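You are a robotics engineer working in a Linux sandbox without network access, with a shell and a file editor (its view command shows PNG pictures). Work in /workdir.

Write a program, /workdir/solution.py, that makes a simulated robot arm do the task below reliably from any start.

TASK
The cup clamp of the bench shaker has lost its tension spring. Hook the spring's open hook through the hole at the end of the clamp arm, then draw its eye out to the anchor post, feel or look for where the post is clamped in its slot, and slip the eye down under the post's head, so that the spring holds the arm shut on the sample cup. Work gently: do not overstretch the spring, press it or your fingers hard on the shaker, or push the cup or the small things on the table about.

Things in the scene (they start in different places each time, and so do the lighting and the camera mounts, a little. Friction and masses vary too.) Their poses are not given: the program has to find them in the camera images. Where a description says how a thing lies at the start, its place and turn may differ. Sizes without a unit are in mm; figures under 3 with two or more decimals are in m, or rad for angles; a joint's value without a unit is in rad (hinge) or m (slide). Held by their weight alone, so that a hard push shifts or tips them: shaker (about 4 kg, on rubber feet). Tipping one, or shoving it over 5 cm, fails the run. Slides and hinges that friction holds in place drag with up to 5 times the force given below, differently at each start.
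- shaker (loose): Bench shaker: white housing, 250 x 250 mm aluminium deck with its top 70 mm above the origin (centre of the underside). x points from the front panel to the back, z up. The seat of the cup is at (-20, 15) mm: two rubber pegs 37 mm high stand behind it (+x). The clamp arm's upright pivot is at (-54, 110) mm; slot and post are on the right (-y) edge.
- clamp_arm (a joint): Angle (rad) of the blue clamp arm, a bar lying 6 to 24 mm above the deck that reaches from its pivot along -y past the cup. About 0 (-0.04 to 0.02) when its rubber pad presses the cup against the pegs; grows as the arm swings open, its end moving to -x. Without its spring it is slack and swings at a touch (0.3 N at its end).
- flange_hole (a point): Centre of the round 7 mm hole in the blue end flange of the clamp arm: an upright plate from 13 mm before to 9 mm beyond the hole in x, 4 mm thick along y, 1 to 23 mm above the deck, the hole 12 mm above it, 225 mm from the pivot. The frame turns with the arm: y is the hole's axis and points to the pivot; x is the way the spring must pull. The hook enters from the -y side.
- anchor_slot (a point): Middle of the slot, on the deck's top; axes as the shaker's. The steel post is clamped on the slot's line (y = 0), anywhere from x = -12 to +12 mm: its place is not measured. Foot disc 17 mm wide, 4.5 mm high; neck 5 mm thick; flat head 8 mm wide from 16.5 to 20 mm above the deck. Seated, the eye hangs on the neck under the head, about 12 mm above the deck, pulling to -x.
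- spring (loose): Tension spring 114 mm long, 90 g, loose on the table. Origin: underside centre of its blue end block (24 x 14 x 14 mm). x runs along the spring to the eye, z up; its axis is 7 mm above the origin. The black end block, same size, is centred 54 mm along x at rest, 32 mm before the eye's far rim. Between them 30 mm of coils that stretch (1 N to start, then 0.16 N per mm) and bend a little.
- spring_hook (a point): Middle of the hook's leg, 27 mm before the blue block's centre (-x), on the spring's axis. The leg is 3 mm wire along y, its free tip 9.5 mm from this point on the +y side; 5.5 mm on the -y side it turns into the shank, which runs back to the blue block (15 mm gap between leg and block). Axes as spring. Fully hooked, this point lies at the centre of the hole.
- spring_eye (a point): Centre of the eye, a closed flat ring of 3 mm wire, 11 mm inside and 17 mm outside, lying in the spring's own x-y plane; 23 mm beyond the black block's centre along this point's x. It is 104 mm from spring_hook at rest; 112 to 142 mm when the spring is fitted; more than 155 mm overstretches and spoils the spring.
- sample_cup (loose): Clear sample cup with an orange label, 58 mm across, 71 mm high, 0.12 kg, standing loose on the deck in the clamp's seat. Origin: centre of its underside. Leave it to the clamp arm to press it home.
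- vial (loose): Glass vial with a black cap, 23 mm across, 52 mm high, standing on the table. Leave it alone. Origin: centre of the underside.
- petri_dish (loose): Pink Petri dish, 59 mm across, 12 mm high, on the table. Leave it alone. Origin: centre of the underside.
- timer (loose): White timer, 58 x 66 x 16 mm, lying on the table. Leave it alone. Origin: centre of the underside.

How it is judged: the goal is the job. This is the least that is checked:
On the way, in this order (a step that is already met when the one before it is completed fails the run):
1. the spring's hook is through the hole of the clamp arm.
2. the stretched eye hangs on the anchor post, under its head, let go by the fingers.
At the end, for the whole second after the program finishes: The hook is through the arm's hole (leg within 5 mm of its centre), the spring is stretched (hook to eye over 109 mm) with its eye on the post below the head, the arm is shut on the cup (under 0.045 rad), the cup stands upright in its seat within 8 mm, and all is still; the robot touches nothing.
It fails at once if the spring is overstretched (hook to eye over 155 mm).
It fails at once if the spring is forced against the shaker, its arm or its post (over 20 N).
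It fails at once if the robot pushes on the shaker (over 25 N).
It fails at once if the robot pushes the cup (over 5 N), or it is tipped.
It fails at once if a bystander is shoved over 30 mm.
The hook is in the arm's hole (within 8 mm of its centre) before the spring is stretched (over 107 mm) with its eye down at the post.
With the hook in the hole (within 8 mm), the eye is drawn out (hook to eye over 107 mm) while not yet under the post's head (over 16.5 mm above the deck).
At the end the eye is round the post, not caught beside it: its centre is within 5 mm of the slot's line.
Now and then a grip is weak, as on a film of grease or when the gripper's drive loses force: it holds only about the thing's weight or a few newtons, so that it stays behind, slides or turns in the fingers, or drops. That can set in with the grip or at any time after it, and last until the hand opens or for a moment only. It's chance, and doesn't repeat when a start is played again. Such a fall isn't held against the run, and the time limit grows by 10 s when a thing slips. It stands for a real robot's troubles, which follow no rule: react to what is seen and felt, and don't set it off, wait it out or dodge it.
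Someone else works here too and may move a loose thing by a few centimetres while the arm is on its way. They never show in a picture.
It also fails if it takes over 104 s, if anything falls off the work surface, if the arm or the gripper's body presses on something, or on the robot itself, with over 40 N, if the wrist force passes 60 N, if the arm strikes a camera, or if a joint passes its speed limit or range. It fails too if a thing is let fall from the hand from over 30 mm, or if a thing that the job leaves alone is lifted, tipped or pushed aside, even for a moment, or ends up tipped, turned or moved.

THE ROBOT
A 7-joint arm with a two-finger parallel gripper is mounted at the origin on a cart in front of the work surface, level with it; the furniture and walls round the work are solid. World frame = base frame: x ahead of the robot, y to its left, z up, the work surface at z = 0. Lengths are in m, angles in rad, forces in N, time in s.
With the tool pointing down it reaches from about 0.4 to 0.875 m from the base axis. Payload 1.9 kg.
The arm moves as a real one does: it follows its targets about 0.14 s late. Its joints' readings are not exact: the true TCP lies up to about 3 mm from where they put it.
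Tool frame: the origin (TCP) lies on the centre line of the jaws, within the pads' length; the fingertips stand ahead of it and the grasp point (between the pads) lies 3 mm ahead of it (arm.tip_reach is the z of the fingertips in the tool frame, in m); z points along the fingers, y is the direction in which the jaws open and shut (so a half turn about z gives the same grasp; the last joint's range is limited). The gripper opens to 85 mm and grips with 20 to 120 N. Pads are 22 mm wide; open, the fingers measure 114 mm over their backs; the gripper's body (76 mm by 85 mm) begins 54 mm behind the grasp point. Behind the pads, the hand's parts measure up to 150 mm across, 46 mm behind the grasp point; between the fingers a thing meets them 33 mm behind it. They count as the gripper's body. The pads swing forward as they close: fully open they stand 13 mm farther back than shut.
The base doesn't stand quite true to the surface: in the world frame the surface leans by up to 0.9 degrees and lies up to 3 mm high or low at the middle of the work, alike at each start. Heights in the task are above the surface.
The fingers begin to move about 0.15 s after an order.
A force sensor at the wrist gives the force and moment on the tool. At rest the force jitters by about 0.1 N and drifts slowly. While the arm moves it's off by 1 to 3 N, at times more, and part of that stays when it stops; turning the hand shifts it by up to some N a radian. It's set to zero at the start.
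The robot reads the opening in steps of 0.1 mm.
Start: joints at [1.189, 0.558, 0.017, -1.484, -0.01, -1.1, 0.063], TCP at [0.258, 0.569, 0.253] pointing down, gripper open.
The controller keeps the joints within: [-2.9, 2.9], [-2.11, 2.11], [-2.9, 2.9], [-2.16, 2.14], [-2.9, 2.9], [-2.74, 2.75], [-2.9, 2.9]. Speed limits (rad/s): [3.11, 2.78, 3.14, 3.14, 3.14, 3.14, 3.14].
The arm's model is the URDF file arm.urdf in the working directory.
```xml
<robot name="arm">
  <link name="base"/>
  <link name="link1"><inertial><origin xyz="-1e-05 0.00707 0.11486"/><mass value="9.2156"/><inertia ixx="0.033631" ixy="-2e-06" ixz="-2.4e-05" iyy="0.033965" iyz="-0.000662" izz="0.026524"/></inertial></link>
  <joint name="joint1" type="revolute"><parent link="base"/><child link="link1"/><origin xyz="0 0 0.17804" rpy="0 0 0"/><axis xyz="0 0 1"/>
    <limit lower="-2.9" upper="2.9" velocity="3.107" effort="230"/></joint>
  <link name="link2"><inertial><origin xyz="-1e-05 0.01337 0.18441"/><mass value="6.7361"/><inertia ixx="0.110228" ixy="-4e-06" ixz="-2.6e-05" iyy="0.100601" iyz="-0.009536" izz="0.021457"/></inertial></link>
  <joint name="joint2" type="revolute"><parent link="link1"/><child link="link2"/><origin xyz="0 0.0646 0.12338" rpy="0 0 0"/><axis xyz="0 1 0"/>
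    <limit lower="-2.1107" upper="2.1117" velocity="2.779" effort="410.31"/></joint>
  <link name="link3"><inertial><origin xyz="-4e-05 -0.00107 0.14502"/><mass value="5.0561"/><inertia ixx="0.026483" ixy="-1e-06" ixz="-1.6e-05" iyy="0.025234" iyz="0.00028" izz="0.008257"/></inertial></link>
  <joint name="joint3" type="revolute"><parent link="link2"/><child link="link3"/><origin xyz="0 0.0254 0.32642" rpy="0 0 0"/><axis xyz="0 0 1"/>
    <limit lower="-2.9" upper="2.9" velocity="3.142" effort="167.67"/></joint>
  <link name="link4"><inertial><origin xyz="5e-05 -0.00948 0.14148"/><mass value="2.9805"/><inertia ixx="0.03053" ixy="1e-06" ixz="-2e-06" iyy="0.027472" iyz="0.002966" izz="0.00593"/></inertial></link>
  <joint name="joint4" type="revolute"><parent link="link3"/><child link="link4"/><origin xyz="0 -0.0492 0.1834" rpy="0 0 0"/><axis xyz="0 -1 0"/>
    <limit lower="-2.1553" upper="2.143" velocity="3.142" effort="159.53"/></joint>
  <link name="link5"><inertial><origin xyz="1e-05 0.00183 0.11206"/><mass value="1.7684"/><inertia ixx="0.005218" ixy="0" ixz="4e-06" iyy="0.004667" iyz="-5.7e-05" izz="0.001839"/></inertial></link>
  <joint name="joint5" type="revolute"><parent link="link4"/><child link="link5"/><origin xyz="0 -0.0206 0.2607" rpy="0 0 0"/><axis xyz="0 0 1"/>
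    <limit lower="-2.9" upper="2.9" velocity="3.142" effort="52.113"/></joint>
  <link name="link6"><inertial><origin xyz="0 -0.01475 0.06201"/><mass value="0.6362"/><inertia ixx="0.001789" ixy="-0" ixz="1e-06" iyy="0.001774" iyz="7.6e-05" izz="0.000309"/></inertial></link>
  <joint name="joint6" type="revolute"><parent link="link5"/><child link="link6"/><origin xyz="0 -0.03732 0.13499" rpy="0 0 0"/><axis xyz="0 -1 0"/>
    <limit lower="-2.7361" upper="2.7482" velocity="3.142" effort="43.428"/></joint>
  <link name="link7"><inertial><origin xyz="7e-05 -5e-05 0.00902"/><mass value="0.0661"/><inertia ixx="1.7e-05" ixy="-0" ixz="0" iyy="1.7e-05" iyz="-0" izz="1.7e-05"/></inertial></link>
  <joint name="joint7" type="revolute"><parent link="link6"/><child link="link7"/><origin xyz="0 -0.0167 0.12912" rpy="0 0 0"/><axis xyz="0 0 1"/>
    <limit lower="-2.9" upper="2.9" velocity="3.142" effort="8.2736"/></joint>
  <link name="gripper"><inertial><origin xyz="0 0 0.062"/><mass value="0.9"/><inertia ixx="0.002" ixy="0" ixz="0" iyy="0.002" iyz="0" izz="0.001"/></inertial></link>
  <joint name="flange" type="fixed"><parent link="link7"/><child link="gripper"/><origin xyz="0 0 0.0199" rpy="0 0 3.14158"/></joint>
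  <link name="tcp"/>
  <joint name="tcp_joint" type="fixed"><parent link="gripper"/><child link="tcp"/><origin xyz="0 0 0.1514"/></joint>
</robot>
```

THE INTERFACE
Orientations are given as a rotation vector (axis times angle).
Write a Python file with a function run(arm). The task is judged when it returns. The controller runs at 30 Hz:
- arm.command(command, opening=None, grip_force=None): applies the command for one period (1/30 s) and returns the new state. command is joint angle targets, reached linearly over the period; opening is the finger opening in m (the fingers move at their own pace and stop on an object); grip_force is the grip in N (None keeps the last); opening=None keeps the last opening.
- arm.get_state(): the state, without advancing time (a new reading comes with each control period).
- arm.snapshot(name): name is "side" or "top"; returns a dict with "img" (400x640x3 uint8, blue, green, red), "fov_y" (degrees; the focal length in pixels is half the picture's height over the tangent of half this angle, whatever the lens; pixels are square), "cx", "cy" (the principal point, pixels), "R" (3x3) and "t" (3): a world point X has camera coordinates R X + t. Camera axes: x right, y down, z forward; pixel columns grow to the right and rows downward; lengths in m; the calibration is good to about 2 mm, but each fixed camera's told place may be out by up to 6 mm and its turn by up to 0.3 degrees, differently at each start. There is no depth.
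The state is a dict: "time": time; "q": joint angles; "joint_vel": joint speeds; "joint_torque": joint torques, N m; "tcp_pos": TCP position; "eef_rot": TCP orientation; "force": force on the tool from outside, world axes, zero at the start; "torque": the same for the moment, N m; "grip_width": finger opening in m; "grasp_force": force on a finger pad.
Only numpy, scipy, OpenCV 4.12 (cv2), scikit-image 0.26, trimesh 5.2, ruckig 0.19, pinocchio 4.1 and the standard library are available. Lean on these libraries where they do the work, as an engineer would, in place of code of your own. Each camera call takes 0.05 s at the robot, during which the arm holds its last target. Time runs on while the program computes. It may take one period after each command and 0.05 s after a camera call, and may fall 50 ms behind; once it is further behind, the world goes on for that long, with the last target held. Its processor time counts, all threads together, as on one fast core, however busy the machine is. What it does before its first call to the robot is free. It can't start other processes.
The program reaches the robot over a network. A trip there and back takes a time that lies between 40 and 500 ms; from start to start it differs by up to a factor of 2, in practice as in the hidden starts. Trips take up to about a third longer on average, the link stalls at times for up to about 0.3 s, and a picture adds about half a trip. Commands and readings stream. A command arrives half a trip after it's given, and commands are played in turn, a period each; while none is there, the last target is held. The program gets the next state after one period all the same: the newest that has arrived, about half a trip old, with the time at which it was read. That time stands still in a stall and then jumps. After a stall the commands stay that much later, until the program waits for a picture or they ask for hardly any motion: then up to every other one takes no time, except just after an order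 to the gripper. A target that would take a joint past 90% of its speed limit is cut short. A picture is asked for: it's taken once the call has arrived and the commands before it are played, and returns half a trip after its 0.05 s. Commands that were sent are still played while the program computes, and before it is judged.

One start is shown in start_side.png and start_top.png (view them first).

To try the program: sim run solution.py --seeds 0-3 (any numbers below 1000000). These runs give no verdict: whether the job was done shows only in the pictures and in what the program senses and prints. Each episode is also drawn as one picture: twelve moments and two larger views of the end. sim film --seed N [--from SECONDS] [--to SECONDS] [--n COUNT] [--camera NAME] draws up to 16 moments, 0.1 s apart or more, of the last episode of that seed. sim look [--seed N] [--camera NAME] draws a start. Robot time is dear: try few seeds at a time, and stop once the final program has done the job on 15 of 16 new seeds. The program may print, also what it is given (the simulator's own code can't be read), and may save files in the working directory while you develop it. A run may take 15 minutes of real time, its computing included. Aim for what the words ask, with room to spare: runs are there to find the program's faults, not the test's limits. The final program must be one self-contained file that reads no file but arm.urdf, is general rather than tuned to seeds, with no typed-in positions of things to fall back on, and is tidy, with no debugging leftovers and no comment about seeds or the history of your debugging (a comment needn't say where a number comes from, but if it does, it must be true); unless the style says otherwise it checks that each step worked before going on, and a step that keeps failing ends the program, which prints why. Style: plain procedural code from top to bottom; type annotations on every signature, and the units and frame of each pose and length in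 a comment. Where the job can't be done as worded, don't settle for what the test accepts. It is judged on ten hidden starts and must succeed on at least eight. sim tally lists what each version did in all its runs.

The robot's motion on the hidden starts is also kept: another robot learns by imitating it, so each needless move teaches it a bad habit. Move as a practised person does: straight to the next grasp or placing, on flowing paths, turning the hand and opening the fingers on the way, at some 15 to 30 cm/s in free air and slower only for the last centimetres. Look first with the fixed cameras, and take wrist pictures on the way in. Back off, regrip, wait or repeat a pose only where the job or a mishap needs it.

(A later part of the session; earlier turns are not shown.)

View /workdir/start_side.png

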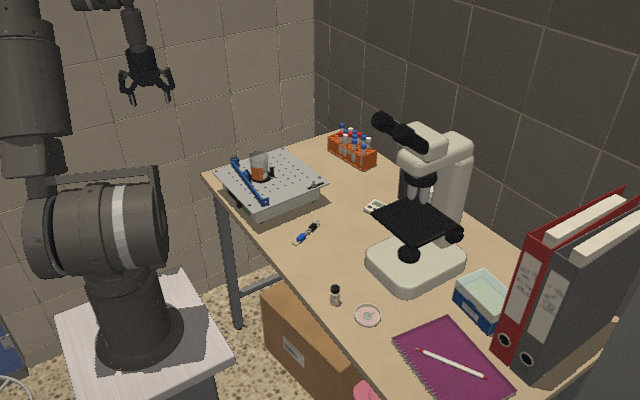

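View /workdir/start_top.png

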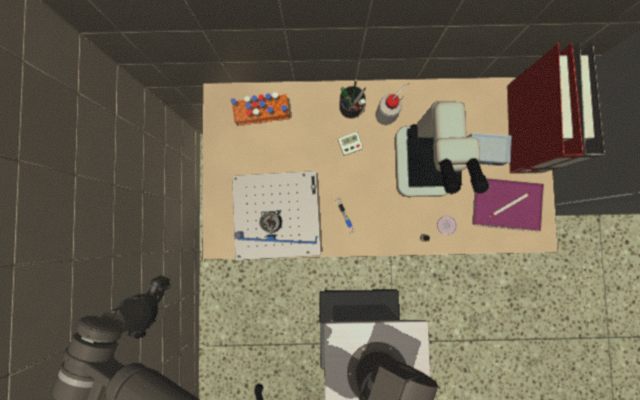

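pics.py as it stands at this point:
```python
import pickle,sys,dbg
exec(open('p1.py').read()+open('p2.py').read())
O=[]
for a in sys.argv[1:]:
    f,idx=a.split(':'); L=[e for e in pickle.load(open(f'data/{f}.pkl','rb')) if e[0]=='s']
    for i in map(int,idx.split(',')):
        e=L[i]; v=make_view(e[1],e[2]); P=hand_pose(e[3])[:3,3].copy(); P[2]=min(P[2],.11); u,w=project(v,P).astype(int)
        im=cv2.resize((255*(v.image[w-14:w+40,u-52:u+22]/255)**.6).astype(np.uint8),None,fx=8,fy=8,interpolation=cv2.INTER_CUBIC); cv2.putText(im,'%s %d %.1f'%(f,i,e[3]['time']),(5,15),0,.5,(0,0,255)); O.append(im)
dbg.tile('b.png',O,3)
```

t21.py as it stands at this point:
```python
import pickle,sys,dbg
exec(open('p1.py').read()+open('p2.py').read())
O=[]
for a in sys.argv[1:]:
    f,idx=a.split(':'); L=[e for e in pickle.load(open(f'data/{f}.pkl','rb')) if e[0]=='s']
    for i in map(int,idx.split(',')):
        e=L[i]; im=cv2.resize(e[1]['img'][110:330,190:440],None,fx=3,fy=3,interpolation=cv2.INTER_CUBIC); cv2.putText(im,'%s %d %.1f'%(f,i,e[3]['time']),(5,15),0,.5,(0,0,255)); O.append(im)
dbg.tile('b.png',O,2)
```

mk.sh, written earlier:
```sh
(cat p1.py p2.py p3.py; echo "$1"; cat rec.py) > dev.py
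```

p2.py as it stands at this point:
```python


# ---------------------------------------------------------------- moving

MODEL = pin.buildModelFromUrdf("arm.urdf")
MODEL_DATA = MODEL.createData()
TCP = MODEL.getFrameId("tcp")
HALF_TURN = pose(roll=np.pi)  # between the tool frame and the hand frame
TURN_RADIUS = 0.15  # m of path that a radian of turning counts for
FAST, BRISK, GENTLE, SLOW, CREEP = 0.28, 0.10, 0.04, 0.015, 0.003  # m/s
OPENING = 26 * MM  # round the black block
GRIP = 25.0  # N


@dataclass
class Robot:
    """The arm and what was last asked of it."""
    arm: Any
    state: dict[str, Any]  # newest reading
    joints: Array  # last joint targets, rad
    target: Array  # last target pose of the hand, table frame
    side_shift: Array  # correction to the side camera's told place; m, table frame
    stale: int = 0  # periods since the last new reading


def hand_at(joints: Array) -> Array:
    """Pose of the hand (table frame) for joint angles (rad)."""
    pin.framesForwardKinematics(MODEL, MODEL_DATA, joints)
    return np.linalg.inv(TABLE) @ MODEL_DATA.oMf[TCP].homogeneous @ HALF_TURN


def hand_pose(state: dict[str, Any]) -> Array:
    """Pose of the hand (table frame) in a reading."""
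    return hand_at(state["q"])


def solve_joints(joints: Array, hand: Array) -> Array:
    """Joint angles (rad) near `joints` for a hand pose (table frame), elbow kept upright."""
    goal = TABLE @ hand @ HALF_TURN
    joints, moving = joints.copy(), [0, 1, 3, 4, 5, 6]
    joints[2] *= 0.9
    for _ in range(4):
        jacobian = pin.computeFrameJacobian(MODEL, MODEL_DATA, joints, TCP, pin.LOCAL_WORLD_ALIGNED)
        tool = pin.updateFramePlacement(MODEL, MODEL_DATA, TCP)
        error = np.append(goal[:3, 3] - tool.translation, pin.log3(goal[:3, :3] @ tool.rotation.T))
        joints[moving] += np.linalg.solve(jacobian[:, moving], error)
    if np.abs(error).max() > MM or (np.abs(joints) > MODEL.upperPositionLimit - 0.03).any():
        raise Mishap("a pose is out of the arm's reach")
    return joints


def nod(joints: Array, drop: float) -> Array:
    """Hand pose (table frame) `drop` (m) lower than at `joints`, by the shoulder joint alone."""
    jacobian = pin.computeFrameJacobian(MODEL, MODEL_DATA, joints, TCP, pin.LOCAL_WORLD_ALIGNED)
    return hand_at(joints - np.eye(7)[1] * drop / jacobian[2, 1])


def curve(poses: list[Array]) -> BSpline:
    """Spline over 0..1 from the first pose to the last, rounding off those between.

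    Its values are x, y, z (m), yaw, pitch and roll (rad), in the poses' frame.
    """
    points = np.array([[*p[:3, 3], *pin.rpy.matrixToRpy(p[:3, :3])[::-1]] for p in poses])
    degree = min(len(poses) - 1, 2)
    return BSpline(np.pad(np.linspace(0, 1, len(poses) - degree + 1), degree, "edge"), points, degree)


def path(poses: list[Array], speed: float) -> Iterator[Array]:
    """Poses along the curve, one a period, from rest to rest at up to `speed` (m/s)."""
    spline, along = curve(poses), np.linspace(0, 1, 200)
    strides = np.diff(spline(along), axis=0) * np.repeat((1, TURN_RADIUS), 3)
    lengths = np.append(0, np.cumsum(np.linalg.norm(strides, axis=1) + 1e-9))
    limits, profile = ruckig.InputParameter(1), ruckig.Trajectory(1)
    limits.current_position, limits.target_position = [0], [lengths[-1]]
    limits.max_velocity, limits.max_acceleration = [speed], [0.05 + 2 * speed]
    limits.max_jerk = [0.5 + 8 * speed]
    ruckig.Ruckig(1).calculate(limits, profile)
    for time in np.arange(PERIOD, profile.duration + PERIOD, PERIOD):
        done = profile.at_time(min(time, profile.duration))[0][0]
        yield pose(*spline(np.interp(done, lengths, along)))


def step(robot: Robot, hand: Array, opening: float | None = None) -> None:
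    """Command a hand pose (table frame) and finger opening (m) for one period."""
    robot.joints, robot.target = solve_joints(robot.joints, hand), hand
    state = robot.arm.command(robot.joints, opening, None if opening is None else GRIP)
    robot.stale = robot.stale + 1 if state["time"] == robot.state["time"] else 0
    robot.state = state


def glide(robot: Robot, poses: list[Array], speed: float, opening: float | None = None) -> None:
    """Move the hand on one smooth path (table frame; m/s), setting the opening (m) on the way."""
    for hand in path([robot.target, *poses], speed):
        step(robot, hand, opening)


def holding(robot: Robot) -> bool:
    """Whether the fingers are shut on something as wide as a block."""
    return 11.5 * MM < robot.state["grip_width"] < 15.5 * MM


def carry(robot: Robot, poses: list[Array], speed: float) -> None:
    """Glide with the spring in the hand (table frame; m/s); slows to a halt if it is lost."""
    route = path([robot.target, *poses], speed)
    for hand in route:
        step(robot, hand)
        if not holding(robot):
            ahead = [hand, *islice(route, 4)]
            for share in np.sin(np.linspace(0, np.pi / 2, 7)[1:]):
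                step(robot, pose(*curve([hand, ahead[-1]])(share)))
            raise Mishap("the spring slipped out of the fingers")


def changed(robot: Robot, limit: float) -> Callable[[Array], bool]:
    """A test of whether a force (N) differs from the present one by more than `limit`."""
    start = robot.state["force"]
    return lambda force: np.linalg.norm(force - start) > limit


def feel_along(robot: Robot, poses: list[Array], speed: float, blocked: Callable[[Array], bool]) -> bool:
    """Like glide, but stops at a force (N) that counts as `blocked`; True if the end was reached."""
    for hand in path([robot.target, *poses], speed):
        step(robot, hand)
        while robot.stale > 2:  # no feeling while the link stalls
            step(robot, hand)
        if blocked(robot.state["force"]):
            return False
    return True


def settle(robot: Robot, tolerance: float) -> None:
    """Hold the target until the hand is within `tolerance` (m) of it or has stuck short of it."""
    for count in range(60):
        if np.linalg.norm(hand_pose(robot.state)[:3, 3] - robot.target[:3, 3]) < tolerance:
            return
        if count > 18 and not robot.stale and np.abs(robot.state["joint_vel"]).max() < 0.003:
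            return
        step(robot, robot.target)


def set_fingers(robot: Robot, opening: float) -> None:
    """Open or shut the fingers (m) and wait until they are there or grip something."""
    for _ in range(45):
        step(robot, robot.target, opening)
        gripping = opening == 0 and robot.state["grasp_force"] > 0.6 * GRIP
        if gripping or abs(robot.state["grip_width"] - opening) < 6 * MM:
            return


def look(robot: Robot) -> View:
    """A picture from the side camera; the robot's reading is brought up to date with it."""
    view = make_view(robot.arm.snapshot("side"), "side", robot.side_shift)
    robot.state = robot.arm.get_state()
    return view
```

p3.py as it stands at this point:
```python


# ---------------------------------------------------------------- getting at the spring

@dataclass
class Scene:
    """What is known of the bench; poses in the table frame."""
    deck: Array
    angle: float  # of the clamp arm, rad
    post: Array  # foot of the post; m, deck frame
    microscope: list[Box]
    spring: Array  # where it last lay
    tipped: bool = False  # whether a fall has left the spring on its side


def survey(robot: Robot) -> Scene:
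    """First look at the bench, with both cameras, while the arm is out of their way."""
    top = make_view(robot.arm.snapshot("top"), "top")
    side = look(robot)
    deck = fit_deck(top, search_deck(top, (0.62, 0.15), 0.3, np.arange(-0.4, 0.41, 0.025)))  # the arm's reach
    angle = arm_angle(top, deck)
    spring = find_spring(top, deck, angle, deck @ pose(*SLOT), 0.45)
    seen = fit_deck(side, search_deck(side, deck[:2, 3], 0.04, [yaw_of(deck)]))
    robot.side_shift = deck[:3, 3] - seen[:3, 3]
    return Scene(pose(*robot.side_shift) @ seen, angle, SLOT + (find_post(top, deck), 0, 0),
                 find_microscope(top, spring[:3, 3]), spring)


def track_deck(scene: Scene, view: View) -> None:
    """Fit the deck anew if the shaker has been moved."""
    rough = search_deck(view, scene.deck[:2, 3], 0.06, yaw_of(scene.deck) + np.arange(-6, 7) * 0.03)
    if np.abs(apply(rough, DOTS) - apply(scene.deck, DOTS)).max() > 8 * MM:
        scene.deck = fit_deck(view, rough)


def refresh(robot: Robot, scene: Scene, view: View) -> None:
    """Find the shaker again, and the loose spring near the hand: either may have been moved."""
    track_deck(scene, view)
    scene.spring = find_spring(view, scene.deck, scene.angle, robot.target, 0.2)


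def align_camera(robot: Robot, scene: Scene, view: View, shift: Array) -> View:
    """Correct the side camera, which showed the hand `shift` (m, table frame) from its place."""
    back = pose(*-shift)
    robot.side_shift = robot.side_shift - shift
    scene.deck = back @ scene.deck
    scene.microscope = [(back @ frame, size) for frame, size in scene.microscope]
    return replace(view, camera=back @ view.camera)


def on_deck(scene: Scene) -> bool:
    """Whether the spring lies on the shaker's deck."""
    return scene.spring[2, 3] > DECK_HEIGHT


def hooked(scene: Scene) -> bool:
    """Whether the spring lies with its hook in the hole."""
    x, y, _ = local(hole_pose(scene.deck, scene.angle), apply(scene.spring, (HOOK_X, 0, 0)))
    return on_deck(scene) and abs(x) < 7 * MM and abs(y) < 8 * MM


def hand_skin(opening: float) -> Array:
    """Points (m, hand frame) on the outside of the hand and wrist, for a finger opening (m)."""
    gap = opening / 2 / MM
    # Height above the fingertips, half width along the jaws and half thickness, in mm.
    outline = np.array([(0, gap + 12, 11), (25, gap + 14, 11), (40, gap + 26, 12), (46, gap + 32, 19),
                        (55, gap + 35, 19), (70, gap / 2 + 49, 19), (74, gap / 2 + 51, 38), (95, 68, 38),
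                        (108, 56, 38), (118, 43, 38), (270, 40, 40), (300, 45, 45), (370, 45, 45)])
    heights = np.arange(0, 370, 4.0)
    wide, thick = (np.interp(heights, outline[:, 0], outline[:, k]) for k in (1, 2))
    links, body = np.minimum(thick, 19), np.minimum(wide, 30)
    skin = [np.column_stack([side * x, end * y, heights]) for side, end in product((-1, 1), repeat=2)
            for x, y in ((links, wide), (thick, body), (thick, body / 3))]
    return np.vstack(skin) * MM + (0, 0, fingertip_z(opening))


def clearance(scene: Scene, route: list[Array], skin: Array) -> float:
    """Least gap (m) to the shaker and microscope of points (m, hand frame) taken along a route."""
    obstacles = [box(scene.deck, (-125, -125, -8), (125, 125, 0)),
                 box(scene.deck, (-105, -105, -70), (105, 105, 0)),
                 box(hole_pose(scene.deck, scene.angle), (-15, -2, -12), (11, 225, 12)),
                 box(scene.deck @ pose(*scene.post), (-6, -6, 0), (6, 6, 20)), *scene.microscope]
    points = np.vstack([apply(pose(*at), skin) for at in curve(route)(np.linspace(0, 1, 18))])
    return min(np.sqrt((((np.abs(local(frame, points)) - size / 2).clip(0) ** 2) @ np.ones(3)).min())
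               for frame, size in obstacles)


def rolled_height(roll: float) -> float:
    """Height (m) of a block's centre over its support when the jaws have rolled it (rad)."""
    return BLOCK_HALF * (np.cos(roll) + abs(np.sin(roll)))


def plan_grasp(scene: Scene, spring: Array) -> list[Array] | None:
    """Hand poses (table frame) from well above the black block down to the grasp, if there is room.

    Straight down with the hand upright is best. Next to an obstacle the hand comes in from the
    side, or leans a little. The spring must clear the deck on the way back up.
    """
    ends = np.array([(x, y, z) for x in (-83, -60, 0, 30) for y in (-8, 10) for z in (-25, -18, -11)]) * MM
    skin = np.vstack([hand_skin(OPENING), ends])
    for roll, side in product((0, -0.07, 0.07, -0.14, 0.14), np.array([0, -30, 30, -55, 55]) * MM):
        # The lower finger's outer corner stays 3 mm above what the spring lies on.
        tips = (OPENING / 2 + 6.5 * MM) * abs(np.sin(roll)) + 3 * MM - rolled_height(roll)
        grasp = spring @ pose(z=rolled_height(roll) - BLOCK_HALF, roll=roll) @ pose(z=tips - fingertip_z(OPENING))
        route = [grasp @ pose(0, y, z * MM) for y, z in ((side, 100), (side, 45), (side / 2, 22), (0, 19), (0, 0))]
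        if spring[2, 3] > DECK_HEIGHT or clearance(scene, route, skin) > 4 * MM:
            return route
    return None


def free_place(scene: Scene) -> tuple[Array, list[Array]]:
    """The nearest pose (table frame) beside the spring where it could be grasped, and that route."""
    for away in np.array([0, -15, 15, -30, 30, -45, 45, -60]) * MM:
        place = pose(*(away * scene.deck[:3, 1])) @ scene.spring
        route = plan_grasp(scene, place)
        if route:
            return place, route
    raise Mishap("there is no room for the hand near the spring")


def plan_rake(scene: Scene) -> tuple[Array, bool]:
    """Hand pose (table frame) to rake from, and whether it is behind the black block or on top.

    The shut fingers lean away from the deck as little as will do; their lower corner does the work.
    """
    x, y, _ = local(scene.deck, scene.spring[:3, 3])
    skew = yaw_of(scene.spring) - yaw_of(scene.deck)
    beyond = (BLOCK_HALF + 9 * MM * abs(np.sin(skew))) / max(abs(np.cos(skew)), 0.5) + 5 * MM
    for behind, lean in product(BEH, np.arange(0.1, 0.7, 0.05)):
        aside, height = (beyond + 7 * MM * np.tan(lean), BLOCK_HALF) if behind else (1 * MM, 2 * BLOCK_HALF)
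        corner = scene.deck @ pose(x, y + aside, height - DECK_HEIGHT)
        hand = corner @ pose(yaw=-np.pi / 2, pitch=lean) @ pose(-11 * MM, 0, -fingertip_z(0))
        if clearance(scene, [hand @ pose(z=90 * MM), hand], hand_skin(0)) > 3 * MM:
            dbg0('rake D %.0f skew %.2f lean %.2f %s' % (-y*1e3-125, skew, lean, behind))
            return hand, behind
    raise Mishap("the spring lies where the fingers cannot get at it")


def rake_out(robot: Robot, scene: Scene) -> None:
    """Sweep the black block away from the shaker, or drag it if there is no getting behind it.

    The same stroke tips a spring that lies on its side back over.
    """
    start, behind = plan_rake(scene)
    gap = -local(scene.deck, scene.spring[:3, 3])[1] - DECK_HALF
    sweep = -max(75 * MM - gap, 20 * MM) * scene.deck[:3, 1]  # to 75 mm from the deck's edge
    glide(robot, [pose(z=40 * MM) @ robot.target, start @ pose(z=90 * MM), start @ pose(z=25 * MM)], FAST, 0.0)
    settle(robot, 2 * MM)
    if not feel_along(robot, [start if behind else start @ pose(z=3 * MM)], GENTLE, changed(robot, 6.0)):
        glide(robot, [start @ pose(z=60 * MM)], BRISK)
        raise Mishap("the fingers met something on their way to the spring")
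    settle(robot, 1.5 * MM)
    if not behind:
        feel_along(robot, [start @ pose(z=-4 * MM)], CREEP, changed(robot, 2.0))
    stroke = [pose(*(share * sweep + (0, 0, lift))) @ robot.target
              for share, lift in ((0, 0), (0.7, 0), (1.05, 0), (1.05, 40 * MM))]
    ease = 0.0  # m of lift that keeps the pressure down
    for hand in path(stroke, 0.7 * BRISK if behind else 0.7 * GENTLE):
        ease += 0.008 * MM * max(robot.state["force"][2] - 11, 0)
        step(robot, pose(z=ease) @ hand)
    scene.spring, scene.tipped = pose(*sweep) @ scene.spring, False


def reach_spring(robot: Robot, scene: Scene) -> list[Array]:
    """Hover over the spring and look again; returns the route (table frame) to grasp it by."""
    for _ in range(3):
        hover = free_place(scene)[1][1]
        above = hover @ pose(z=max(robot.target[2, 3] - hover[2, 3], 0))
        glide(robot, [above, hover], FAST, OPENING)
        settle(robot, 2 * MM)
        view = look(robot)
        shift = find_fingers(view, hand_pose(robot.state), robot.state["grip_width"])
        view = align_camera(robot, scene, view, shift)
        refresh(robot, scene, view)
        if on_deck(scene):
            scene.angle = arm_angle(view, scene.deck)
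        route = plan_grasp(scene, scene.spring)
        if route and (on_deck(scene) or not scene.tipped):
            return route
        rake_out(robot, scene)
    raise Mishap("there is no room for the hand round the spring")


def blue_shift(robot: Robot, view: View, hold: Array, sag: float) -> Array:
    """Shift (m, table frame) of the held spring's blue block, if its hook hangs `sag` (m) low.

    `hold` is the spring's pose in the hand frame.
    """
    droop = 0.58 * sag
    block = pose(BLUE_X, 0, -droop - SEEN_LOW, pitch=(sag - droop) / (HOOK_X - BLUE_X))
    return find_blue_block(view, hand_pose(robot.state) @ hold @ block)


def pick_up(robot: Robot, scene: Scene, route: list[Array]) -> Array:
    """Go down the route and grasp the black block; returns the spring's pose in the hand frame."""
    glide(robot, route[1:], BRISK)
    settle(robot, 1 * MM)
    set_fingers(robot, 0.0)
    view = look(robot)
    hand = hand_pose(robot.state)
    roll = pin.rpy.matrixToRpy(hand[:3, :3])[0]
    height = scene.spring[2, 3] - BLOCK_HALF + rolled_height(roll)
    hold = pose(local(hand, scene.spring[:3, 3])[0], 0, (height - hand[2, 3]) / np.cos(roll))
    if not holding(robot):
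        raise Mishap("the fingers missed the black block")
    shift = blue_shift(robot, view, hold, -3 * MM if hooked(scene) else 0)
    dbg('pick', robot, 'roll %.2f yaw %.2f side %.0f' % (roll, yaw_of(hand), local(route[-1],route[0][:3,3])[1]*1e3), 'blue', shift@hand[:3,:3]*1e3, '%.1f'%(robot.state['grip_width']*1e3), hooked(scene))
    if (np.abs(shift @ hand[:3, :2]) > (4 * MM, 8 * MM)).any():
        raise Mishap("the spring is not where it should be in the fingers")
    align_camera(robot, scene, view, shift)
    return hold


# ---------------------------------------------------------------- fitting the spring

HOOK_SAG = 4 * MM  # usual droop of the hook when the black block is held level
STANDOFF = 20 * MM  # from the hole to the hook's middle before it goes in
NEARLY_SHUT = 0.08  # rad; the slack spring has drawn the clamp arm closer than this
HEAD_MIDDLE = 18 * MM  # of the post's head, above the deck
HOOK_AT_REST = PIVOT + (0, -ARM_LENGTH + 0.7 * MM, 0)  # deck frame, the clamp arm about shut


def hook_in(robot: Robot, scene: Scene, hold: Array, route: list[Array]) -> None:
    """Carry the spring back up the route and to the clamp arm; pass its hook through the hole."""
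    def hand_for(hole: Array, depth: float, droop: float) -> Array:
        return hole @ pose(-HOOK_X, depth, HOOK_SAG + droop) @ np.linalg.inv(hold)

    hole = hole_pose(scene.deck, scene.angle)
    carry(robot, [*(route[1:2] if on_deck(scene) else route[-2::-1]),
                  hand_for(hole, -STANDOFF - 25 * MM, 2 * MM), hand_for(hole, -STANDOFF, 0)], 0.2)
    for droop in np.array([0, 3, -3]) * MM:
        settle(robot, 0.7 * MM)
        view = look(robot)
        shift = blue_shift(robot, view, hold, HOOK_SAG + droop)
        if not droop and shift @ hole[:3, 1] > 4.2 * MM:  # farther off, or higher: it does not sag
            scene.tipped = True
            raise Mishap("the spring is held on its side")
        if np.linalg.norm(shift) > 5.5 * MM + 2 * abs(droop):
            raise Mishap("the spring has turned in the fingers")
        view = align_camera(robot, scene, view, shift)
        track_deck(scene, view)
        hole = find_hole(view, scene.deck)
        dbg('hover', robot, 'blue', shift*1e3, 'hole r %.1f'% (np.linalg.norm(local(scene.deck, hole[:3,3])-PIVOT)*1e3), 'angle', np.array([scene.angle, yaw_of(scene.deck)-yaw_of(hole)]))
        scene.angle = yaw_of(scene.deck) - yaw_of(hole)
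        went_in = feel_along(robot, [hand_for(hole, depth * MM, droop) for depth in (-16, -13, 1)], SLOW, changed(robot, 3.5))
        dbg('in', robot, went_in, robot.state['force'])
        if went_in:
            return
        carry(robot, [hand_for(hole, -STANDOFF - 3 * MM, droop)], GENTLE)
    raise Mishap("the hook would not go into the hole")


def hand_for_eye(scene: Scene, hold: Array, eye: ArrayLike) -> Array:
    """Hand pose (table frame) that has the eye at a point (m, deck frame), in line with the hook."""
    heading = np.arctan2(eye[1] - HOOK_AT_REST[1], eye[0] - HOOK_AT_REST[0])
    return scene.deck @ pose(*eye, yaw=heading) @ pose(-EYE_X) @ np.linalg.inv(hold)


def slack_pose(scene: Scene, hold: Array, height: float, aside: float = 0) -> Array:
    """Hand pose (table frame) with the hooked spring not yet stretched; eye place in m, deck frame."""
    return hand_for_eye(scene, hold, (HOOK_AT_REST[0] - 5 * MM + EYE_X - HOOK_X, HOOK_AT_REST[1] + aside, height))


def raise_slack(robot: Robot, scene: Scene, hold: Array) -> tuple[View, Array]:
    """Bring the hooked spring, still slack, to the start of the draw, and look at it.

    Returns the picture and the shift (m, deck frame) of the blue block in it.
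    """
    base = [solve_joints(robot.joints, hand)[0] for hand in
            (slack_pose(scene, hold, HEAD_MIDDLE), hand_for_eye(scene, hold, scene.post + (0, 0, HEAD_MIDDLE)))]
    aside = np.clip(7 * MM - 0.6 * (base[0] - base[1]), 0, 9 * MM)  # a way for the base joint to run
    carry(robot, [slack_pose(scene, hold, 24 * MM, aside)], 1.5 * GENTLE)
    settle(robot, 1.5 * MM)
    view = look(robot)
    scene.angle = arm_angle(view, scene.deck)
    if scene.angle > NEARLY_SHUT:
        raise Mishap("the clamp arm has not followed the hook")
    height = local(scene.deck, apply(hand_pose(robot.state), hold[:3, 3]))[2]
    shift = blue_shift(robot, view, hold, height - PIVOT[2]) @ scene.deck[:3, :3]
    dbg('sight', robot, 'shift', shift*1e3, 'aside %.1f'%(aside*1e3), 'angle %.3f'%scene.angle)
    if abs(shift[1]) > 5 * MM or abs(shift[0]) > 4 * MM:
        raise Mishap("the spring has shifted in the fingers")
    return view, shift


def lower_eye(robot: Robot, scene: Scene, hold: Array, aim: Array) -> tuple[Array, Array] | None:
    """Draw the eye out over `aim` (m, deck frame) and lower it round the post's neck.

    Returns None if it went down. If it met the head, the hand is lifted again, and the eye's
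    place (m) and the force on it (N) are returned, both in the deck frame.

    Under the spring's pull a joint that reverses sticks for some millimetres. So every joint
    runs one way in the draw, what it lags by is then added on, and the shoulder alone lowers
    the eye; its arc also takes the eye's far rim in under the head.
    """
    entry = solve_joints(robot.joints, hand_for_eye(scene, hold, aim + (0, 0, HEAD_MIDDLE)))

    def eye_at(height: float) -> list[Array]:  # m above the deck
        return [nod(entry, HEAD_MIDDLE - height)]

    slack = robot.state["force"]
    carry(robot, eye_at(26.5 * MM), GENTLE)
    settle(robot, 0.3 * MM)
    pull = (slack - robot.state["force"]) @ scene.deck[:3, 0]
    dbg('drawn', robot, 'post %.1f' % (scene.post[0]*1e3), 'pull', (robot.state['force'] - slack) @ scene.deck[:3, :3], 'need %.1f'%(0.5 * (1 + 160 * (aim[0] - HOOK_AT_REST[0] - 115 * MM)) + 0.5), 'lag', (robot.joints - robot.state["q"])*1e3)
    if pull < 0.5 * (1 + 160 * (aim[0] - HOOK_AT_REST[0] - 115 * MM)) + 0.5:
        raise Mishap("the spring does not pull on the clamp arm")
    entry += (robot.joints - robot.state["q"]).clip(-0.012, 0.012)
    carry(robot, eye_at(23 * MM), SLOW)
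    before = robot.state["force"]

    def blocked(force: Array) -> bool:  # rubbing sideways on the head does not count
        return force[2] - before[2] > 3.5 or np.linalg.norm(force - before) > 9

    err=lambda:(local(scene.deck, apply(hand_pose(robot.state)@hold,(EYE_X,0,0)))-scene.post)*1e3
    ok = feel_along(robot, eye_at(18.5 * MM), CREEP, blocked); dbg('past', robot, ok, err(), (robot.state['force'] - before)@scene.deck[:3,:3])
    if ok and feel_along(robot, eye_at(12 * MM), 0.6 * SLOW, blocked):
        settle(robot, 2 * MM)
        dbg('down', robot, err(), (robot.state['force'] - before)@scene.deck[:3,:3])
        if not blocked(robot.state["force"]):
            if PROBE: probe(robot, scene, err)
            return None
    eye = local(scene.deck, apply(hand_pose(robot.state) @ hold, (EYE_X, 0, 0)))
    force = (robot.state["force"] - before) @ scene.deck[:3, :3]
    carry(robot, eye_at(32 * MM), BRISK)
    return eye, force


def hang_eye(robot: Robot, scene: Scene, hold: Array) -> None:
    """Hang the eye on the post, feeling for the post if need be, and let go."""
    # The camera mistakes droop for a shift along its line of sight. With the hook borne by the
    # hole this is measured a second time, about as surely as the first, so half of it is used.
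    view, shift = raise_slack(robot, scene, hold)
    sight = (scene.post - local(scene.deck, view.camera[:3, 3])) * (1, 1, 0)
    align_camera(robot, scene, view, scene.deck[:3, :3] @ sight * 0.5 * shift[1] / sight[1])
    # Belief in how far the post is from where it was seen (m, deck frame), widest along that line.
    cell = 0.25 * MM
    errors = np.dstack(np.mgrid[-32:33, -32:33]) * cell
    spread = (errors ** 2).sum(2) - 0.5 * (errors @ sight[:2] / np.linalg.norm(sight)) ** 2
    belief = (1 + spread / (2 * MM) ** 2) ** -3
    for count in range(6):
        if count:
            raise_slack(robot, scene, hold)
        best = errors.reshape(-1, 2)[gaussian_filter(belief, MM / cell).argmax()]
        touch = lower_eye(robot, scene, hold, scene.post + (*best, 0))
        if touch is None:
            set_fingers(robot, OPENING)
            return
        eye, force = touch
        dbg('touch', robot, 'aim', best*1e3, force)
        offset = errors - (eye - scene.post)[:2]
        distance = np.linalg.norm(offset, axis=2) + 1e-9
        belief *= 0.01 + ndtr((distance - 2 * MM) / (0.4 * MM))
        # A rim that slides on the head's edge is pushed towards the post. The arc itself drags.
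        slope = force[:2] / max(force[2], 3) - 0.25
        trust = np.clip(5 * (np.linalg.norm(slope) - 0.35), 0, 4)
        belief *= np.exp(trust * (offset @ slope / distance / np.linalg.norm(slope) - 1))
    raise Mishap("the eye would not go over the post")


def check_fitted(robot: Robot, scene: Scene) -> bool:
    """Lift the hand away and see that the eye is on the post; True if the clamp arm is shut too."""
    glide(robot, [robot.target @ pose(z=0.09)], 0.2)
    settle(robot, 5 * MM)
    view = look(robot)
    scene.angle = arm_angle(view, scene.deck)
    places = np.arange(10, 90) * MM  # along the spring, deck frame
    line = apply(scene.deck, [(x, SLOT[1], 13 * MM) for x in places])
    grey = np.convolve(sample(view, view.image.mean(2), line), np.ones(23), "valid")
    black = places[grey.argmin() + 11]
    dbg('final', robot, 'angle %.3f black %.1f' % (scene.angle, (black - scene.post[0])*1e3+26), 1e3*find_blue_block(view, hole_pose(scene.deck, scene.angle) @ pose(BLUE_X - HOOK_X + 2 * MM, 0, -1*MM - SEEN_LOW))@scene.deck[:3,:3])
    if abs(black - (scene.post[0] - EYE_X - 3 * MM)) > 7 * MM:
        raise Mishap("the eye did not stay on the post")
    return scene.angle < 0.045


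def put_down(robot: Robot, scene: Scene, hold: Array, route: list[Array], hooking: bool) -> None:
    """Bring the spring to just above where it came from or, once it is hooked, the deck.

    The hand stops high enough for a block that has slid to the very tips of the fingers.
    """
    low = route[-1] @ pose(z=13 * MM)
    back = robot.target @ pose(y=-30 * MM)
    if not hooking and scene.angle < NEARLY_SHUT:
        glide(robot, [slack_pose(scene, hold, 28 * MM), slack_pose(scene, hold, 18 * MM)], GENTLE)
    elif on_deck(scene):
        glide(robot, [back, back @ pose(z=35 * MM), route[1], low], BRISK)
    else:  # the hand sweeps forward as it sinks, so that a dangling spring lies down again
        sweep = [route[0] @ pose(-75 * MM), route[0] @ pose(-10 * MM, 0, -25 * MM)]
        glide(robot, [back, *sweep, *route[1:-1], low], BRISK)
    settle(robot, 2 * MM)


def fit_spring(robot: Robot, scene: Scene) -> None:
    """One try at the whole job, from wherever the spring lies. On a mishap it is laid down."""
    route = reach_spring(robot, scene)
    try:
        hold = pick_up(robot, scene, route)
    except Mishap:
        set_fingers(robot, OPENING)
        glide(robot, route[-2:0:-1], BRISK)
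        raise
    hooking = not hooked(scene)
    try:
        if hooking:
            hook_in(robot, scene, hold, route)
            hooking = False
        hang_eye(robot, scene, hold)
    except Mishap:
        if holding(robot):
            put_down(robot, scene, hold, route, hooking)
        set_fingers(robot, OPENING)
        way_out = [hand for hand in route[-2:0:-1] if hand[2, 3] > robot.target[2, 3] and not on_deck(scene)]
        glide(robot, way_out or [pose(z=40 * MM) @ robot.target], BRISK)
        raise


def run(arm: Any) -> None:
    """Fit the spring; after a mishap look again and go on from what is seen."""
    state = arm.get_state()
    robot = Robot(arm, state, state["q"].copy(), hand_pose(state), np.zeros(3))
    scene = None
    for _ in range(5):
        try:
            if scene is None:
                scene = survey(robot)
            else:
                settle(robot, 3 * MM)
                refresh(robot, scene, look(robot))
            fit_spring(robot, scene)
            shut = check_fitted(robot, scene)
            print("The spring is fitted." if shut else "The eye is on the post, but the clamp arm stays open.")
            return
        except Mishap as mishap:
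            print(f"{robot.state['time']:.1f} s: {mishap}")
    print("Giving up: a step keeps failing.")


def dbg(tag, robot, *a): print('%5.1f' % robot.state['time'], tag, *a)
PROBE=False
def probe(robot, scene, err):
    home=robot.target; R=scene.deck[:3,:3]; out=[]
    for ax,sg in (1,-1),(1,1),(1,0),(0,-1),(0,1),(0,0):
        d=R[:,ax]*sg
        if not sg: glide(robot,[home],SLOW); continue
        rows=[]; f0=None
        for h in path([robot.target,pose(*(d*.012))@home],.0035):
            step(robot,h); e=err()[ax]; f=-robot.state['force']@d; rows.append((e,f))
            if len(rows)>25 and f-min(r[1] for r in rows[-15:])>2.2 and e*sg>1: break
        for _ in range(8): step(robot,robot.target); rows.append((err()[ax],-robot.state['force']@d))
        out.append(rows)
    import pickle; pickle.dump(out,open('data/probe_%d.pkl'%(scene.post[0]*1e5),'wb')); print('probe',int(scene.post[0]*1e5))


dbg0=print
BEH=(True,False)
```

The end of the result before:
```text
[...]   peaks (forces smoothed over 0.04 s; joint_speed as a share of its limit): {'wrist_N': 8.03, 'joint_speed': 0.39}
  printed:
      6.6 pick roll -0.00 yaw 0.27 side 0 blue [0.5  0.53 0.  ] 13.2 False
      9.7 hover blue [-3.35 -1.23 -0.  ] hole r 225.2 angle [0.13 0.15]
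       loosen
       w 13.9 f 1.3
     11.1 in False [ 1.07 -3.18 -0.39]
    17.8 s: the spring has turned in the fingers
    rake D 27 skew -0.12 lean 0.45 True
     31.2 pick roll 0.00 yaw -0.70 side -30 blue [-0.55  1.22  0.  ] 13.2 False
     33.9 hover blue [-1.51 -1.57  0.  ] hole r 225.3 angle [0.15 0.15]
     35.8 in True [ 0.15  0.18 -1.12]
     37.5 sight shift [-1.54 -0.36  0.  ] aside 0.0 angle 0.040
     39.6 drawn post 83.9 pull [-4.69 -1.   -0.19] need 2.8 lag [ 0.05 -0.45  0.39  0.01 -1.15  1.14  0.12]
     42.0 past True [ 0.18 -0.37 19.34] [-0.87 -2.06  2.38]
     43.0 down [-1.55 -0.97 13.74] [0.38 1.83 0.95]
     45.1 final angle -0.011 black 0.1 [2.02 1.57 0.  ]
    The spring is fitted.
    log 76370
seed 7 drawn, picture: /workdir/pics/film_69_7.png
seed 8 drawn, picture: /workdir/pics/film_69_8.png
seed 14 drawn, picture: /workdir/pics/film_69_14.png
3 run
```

```bash
cd /workdir && export OMP_NUM_THREADS=1; python - <<'E'
import pickle
exec(open('p1.py').read()+open('p2.py').read())
np.set_printoptions(precision=2,suppress=True,linewidth=200)
A=pickle.load(open('data/m4_35939.pkl','rb'))
for i,e in enumerate(A):
    if e[0]=='s' and i>3:
        c=[x for x in A[:i] if x[0]=='c'][-1]; H=hand_at(c[2]); print('%.1f'%e[3]['time'],H[:3,3]*1e3,pin.rpy.matrixToRpy(H[:3,:3]),c[2])
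E
python pics.py m4_35939:5,6,7,8,9,10; python t21.py m4_35939:9,10; cp b.png c.png;  python pics.py m4_35939:5,6,7,8,9,10
```

View /workdir/c.png

```text
4.9 [503.08 -28.03  69.53] [ 0.   0.  -0.2] [ 0.01  0.64  0.   -1.97 -0.01 -0.53  0.22]
7.2 [498.69 -28.37  24.53] [ 0.   0.  -0.2] [ 0.01  0.72  0.   -2.   -0.01 -0.43  0.22]
10.3 [441.21   0.43 120.54] [ 0.    0.   -0.19] [ 0.08  0.47  0.   -2.11 -0.01 -0.56  0.28]
12.1 [501.78  -5.56  69.53] [ 0.   -0.   -0.01] [ 0.06  0.64  0.   -1.98 -0.01 -0.53  0.08]
14.4 [503.4   -3.22  24.53] [ 0.    0.   -0.01] [ 0.06  0.73  0.   -1.99 -0.01 -0.43  0.08]
17.4 [474.63 153.44 103.61] [ 0.    0.   -0.18] [ 0.38  0.58  0.   -1.97 -0.   -0.6   0.56]
19.8 [440.99  23.41 118.63] [ 0.    0.   -0.05] [ 0.13  0.48  0.   -2.11 -0.01 -0.55  0.19]
21.7 [498.5  110.92  70.74] [ 0.07  0.   -0.03] [ 0.25  0.64  0.   -1.95  0.13 -0.54  0.17]
25.1 [443.4   45.5   43.96] [-0.    0.1  -1.64] [ 0.11  0.64  0.   -2.11  0.25 -0.39  1.52]
26.8 [442.5   31.52  61.6 ] [ 0.    0.03 -0.54] [ 0.14  0.6   0.   -2.11  0.04 -0.45  0.65]
```

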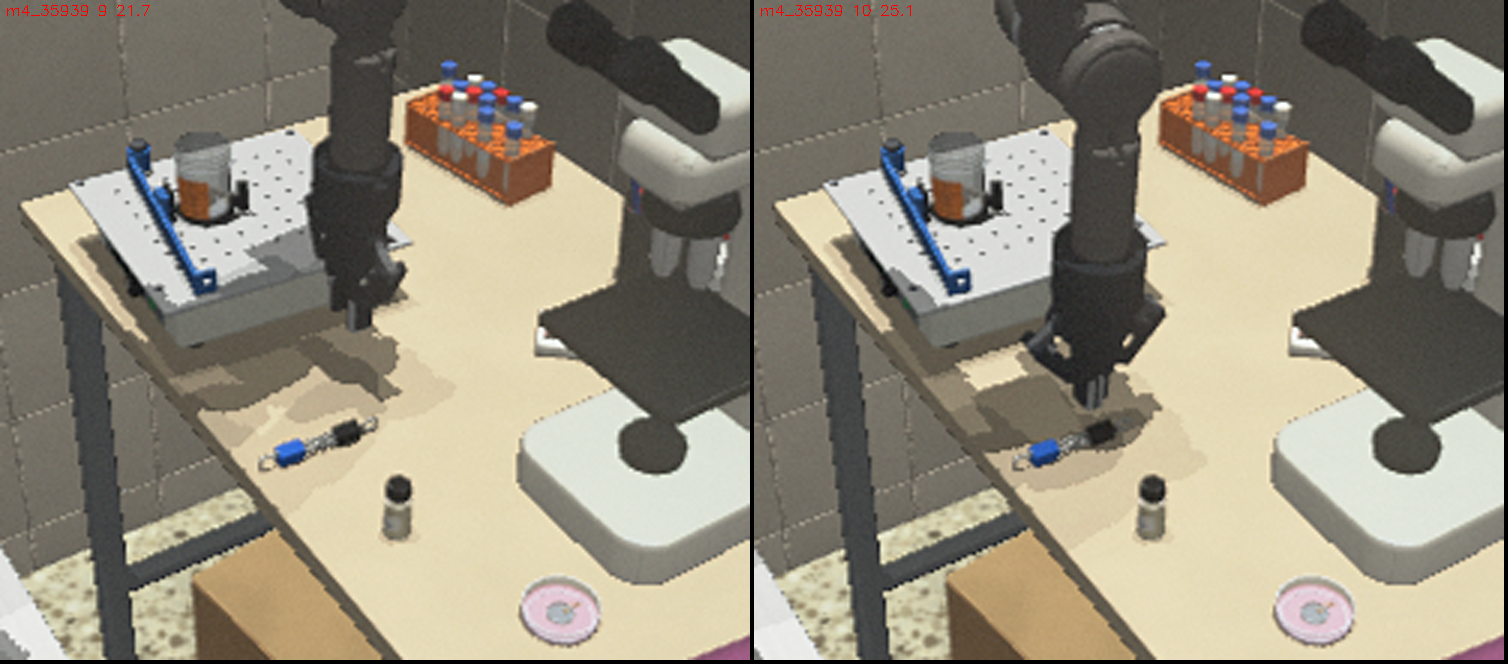

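```bash
cd /workdir && export OMP_NUM_THREADS=1; python - <<'E'
s=open('p2.py').read()
i=s.index('def solve_joints'); j=s.index('def nod')
s=s[:i]+'''def solve_joints(joints: Array, hand: Array) -> Array:
    """Joint angles (rad) near `joints` for a hand pose (table frame), elbow kept upright.

    Close to the base, where the elbow can fold no further, the hand tilts a little instead.
    """
    goal = TABLE @ hand @ HALF_TURN
    limits = MODEL.upperPositionLimit - 0.02
    weights = np.repeat((1, 0.005), 3)
    joints, moving = joints.copy(), [0, 1, 3, 4, 5, 6]
    joints[2] *= 0.9
    for _ in range(5):
        jacobian = pin.computeFrameJacobian(MODEL, MODEL_DATA, joints, TCP, pin.LOCAL_WORLD_ALIGNED)
        tool = pin.updateFramePlacement(MODEL, MODEL_DATA, TCP)
        error = weights * np.append(goal[:3, 3] - tool.translation, pin.log3(goal[:3, :3] @ tool.rotation.T))
        joints[moving] += np.linalg.lstsq(weights[:, None] * jacobian[:, moving], error, rcond=None)[0]
        if joints[3] < -limits[3]:
            joints[3], moving = -limits[3], [0, 1, 4, 5, 6]
    if np.abs(error).max() > MM or (np.abs(joints) > limits).any():
        raise Mishap("a pose is out of the arm's reach")
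    return joints


'''+s[j:]
open('p2.py','w').write(s)
s=open('p3.py').read()
def rep(a,b):
    global s
    assert a in s,a
    s=s.replace(a,b)
rep("    roll = pin.rpy.matrixToRpy(hand[:3, :3])[0]\n","    roll, pitch, _ = pin.rpy.matrixToRpy(hand[:3, :3])\n")
rep("hold = pose(local(hand, scene.spring[:3, 3])[0], 0, (height - hand[2, 3]) / np.cos(roll))","along = local(hand, scene.spring[:3, 3])[0]\n    hold = pose(along, 0, (height - hand[2, 3] + along * pitch) / np.cos(roll), pitch=-pitch)")
rep("        if holding(robot):\n            put_down","        settle(robot, 2 * MM)\n        if holding(robot):\n            put_down")
open('p3.py','w').write(s)
E
python - <<'E'
import time
exec(open('p1.py').read()+open('p2.py').read())
np.set_printoptions(precision=3,suppress=True)
q=np.array([0.01,0.72,0,-2.,0,-.43,.22]); t=time.process_time(); n=0
for x in list(np.arange(.5,.395,-.004))+list(np.arange(.4,.5,.004)):
    q=solve_joints(q,pose(x,0,.03,yaw=.3)); n+=1
    if n%5==0: H=hand_at(q); print(x,H[:3,3],pin.rpy.matrixToRpy(H[:3,:3]),q)
print((time.process_time()-t)/n)
E
sh mk.sh "TAG='r7'; EMU={'35939':('pick',22,.017,6)}"; cat emu.py >> dev.py; sim run dev.py --seeds 7,17,18,19,20
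```

```text
0.484 [0.484 0.    0.03 ] [-0.  -0.   0.3] [ 0.073  0.698  0.    -2.039 -0.01  -0.409 -0.219]
0.46399999999999997 [0.464 0.    0.03 ] [-0.  -0.   0.3] [ 0.076  0.681  0.    -2.092 -0.011 -0.372 -0.215]
0.44399999999999995 [0.444 0.    0.03 ] [0.016 0.018 0.3  ] [ 0.071  0.67   0.    -2.123  0.022 -0.374 -0.249]
0.42399999999999993 [0.424 0.    0.03 ] [0.054 0.066 0.302] [ 0.056  0.67   0.    -2.123  0.079 -0.431 -0.317]
0.4039999999999999 [0.404 0.    0.03 ] [0.091 0.119 0.305] [ 0.043  0.674  0.    -2.123  0.114 -0.489 -0.361]
0.40800000000000003 [0.408 0.    0.03 ] [0.084 0.108 0.305] [ 0.046  0.673  0.    -2.123  0.108 -0.477 -0.353]
0.42800000000000005 [0.428 0.    0.03 ] [0.047 0.056 0.301] [ 0.059  0.67   0.    -2.123  0.07  -0.419 -0.305]
0.44800000000000006 [0.448 0.    0.03 ] [0.009 0.01  0.3  ] [ 0.074  0.671  0.    -2.123  0.007 -0.363 -0.232]
0.4680000000000001 [ 0.468 -0.     0.03 ] [-0.   0.   0.3] [ 0.075  0.684  0.    -2.082 -0.01  -0.379 -0.215]
0.4880000000000001 [ 0.488 -0.     0.03 ] [-0.   0.   0.3] [ 0.072  0.701  0.    -2.028 -0.009 -0.416 -0.219]
0.00044825640384615255
seed 7: ran (20.41 s, 2.64 s of it while the program computed)
  peaks (forces smoothed over 0.04 s; joint_speed as a share of its limit): {'wrist_N': 9.99, 'joint_speed': 0.18}
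  printed:
      7.1 pick roll -0.00 yaw -0.19 side 0 blue [0.21 1.8  0.  ] 13.2 False
       loosen
    10.7 s: the spring slipped out of the fingers
    13.5 s: the spring lies where the fingers cannot get at it
    15.2 s: the spring lies where the fingers cannot get at it
    16.8 s: the spring lies where the fingers cannot get at it
    18.7 s: the spring lies where the fingers cannot get at it
    Giving up: a step keeps failing.
    log 35939
seed 17: ran (23.81 s, 0.72 s of it while the program computed)
  peaks (forces smoothed over 0.04 s; joint_speed as a share of its limit): {'wrist_N': 9.66, 'joint_speed': 0.25}
  printed:
      7.5 pick roll -0.00 yaw 0.32 side 0 blue [3.06 0.27 0.  ] 13.2 False
     10.9 hover blue [-1.55  0.74 -0.  ] hole r 225.1 angle [0.11 0.12]
     12.8 in True [ 0.54 -0.27 -0.3 ]
     14.5 sight shift [ 0.17 -0.52  0.  ] aside 0.0 angle 0.040
     16.5 drawn post 80.6 pull [-4.1 -0.6  0. ] need 2.6 lag [-0.12 -0.02  0.49  0.14  0.14  0.33  0.02]
     18.9 past True [ 1.14  0.46 19.82] [-0.85  2.09  1.42]
     20.1 down [-0.82 -0.69 13.37] [0.33 1.69 0.65]
     22.3 final angle -0.014 black -0.6 [ 2.52  1.45 -0.  ]
    The spring is fitted.
    log 48364
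seed 18: ran (22.9 s, 0.5 s of it while the program computed)
  peaks (forces smoothed over 0.04 s; joint_speed as a share of its limit): {'wrist_N': 13.14, 'joint_speed': 0.31}; upsets: ['spring was moved 35 mm at 3.4 s']
  printed:
      7.4 pick roll -0.00 yaw 0.50 side 0 blue [ 3.36 -0.4  -0.  ] 13.2 False
     10.5 hover blue [-0.54  0.35 -0.  ] hole r 226.3 angle [0.16 0.18]
     12.3 in True [ 0.83 -0.25 -1.07]
     14.1 sight shift [ 0.79  2.01 -0.  ] aside 0.0 angle 0.034
     16.2 drawn post 84.5 pull [-5.48  0.2  -0.01] need 2.9 lag [ 0.01 -0.32  0.56  0.02  0.25  0.9   0.12]
     18.6 past True [ 0.33 -0.21 19.37] [0.48 2.17 1.6 ]
     19.6 down [-0.72 -0.95 13.61] [0.95 1.39 1.41]
     21.5 final angle -0.015 black 1.5 [2.33 0.91 0.  ]
    The spring is fitted.
    log 89799
seed 19: ran (22.16 s, 0.5 s of it while the program computed)
  peaks (forces smoothed over 0.04 s; joint_speed as a share of its limit): {'wrist_N': 10.13, 'joint_speed': 0.27}
  printed:
      7.0 pick roll -0.00 yaw 0.20 side 0 blue [0.2  0.46 0.  ] 13.2 False
      9.8 hover blue [-1.25  1.58 -0.  ] hole r 225.4 angle [0.11 0.12]
     11.5 in True [ 0.24 -0.25 -1.14]
     13.2 sight shift [0.72 0.15 0.  ] aside 0.0 angle 0.032
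     15.4 drawn post 88.0 pull [-5.64 -0.31 -0.59] need 3.2 lag [ 0.03 -0.51  0.53  0.03 -1.21  1.33  0.14]
     17.7 past True [-0.08 -0.09 19.25] [0.07 1.02 0.76]
     18.8 down [-1.65 -0.89 13.71] [0.49 2.15 1.3 ]
     20.8 final angle -0.018 black 2.0 [2.13 0.76 0.  ]
    The spring is fitted.
    log 02200
seed 20: ran (22.62 s, 0.58 s of it while the program computed)
  peaks (forces smoothed over 0.04 s; joint_speed as a share of its limit): {'wrist_N': 10.44, 'joint_speed': 0.18}; upsets: ['spring was moved 26 mm at 3.4 s']
  printed:
      7.7 pick roll 0.00 yaw -0.17 side 0 blue [ 0.44  0.39 -0.  ] 13.2 False
     10.4 hover blue [-0.51 -0.31  0.  ] hole r 225.3 angle [0.12 0.13]
     12.2 in True [ 1.28 -0.85 -0.67]
     13.9 sight shift [-0.79  0.19  0.  ] aside 1.3 angle 0.039
     15.6 drawn post 73.1 pull [-3.38  0.65 -0.39] need 2.0 lag [-0.11 -0.02  0.19  0.15 -0.98  0.18 -0.08]
     18.0 past True [ 1.11  0.53 19.77] [-1.6  -1.53  2.93]
     19.1 down [-0.89  0.23 13.15] [0.67 0.84 1.3 ]
     21.2 final angle -0.003 black 0.9 [2.77 2.51 0.  ]
    The spring is fitted.
    log 73461
seed 7 drawn, picture: /workdir/pics/film_74_7.png
seed 17 drawn, picture: /workdir/pics/film_74_17.png
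seed 18 drawn, picture: /workdir/pics/film_74_18.png
seed 19 drawn, picture: /workdir/pics/film_74_19.png
seed 20 drawn, picture: /workdir/pics/film_74_20.png
5 run
```

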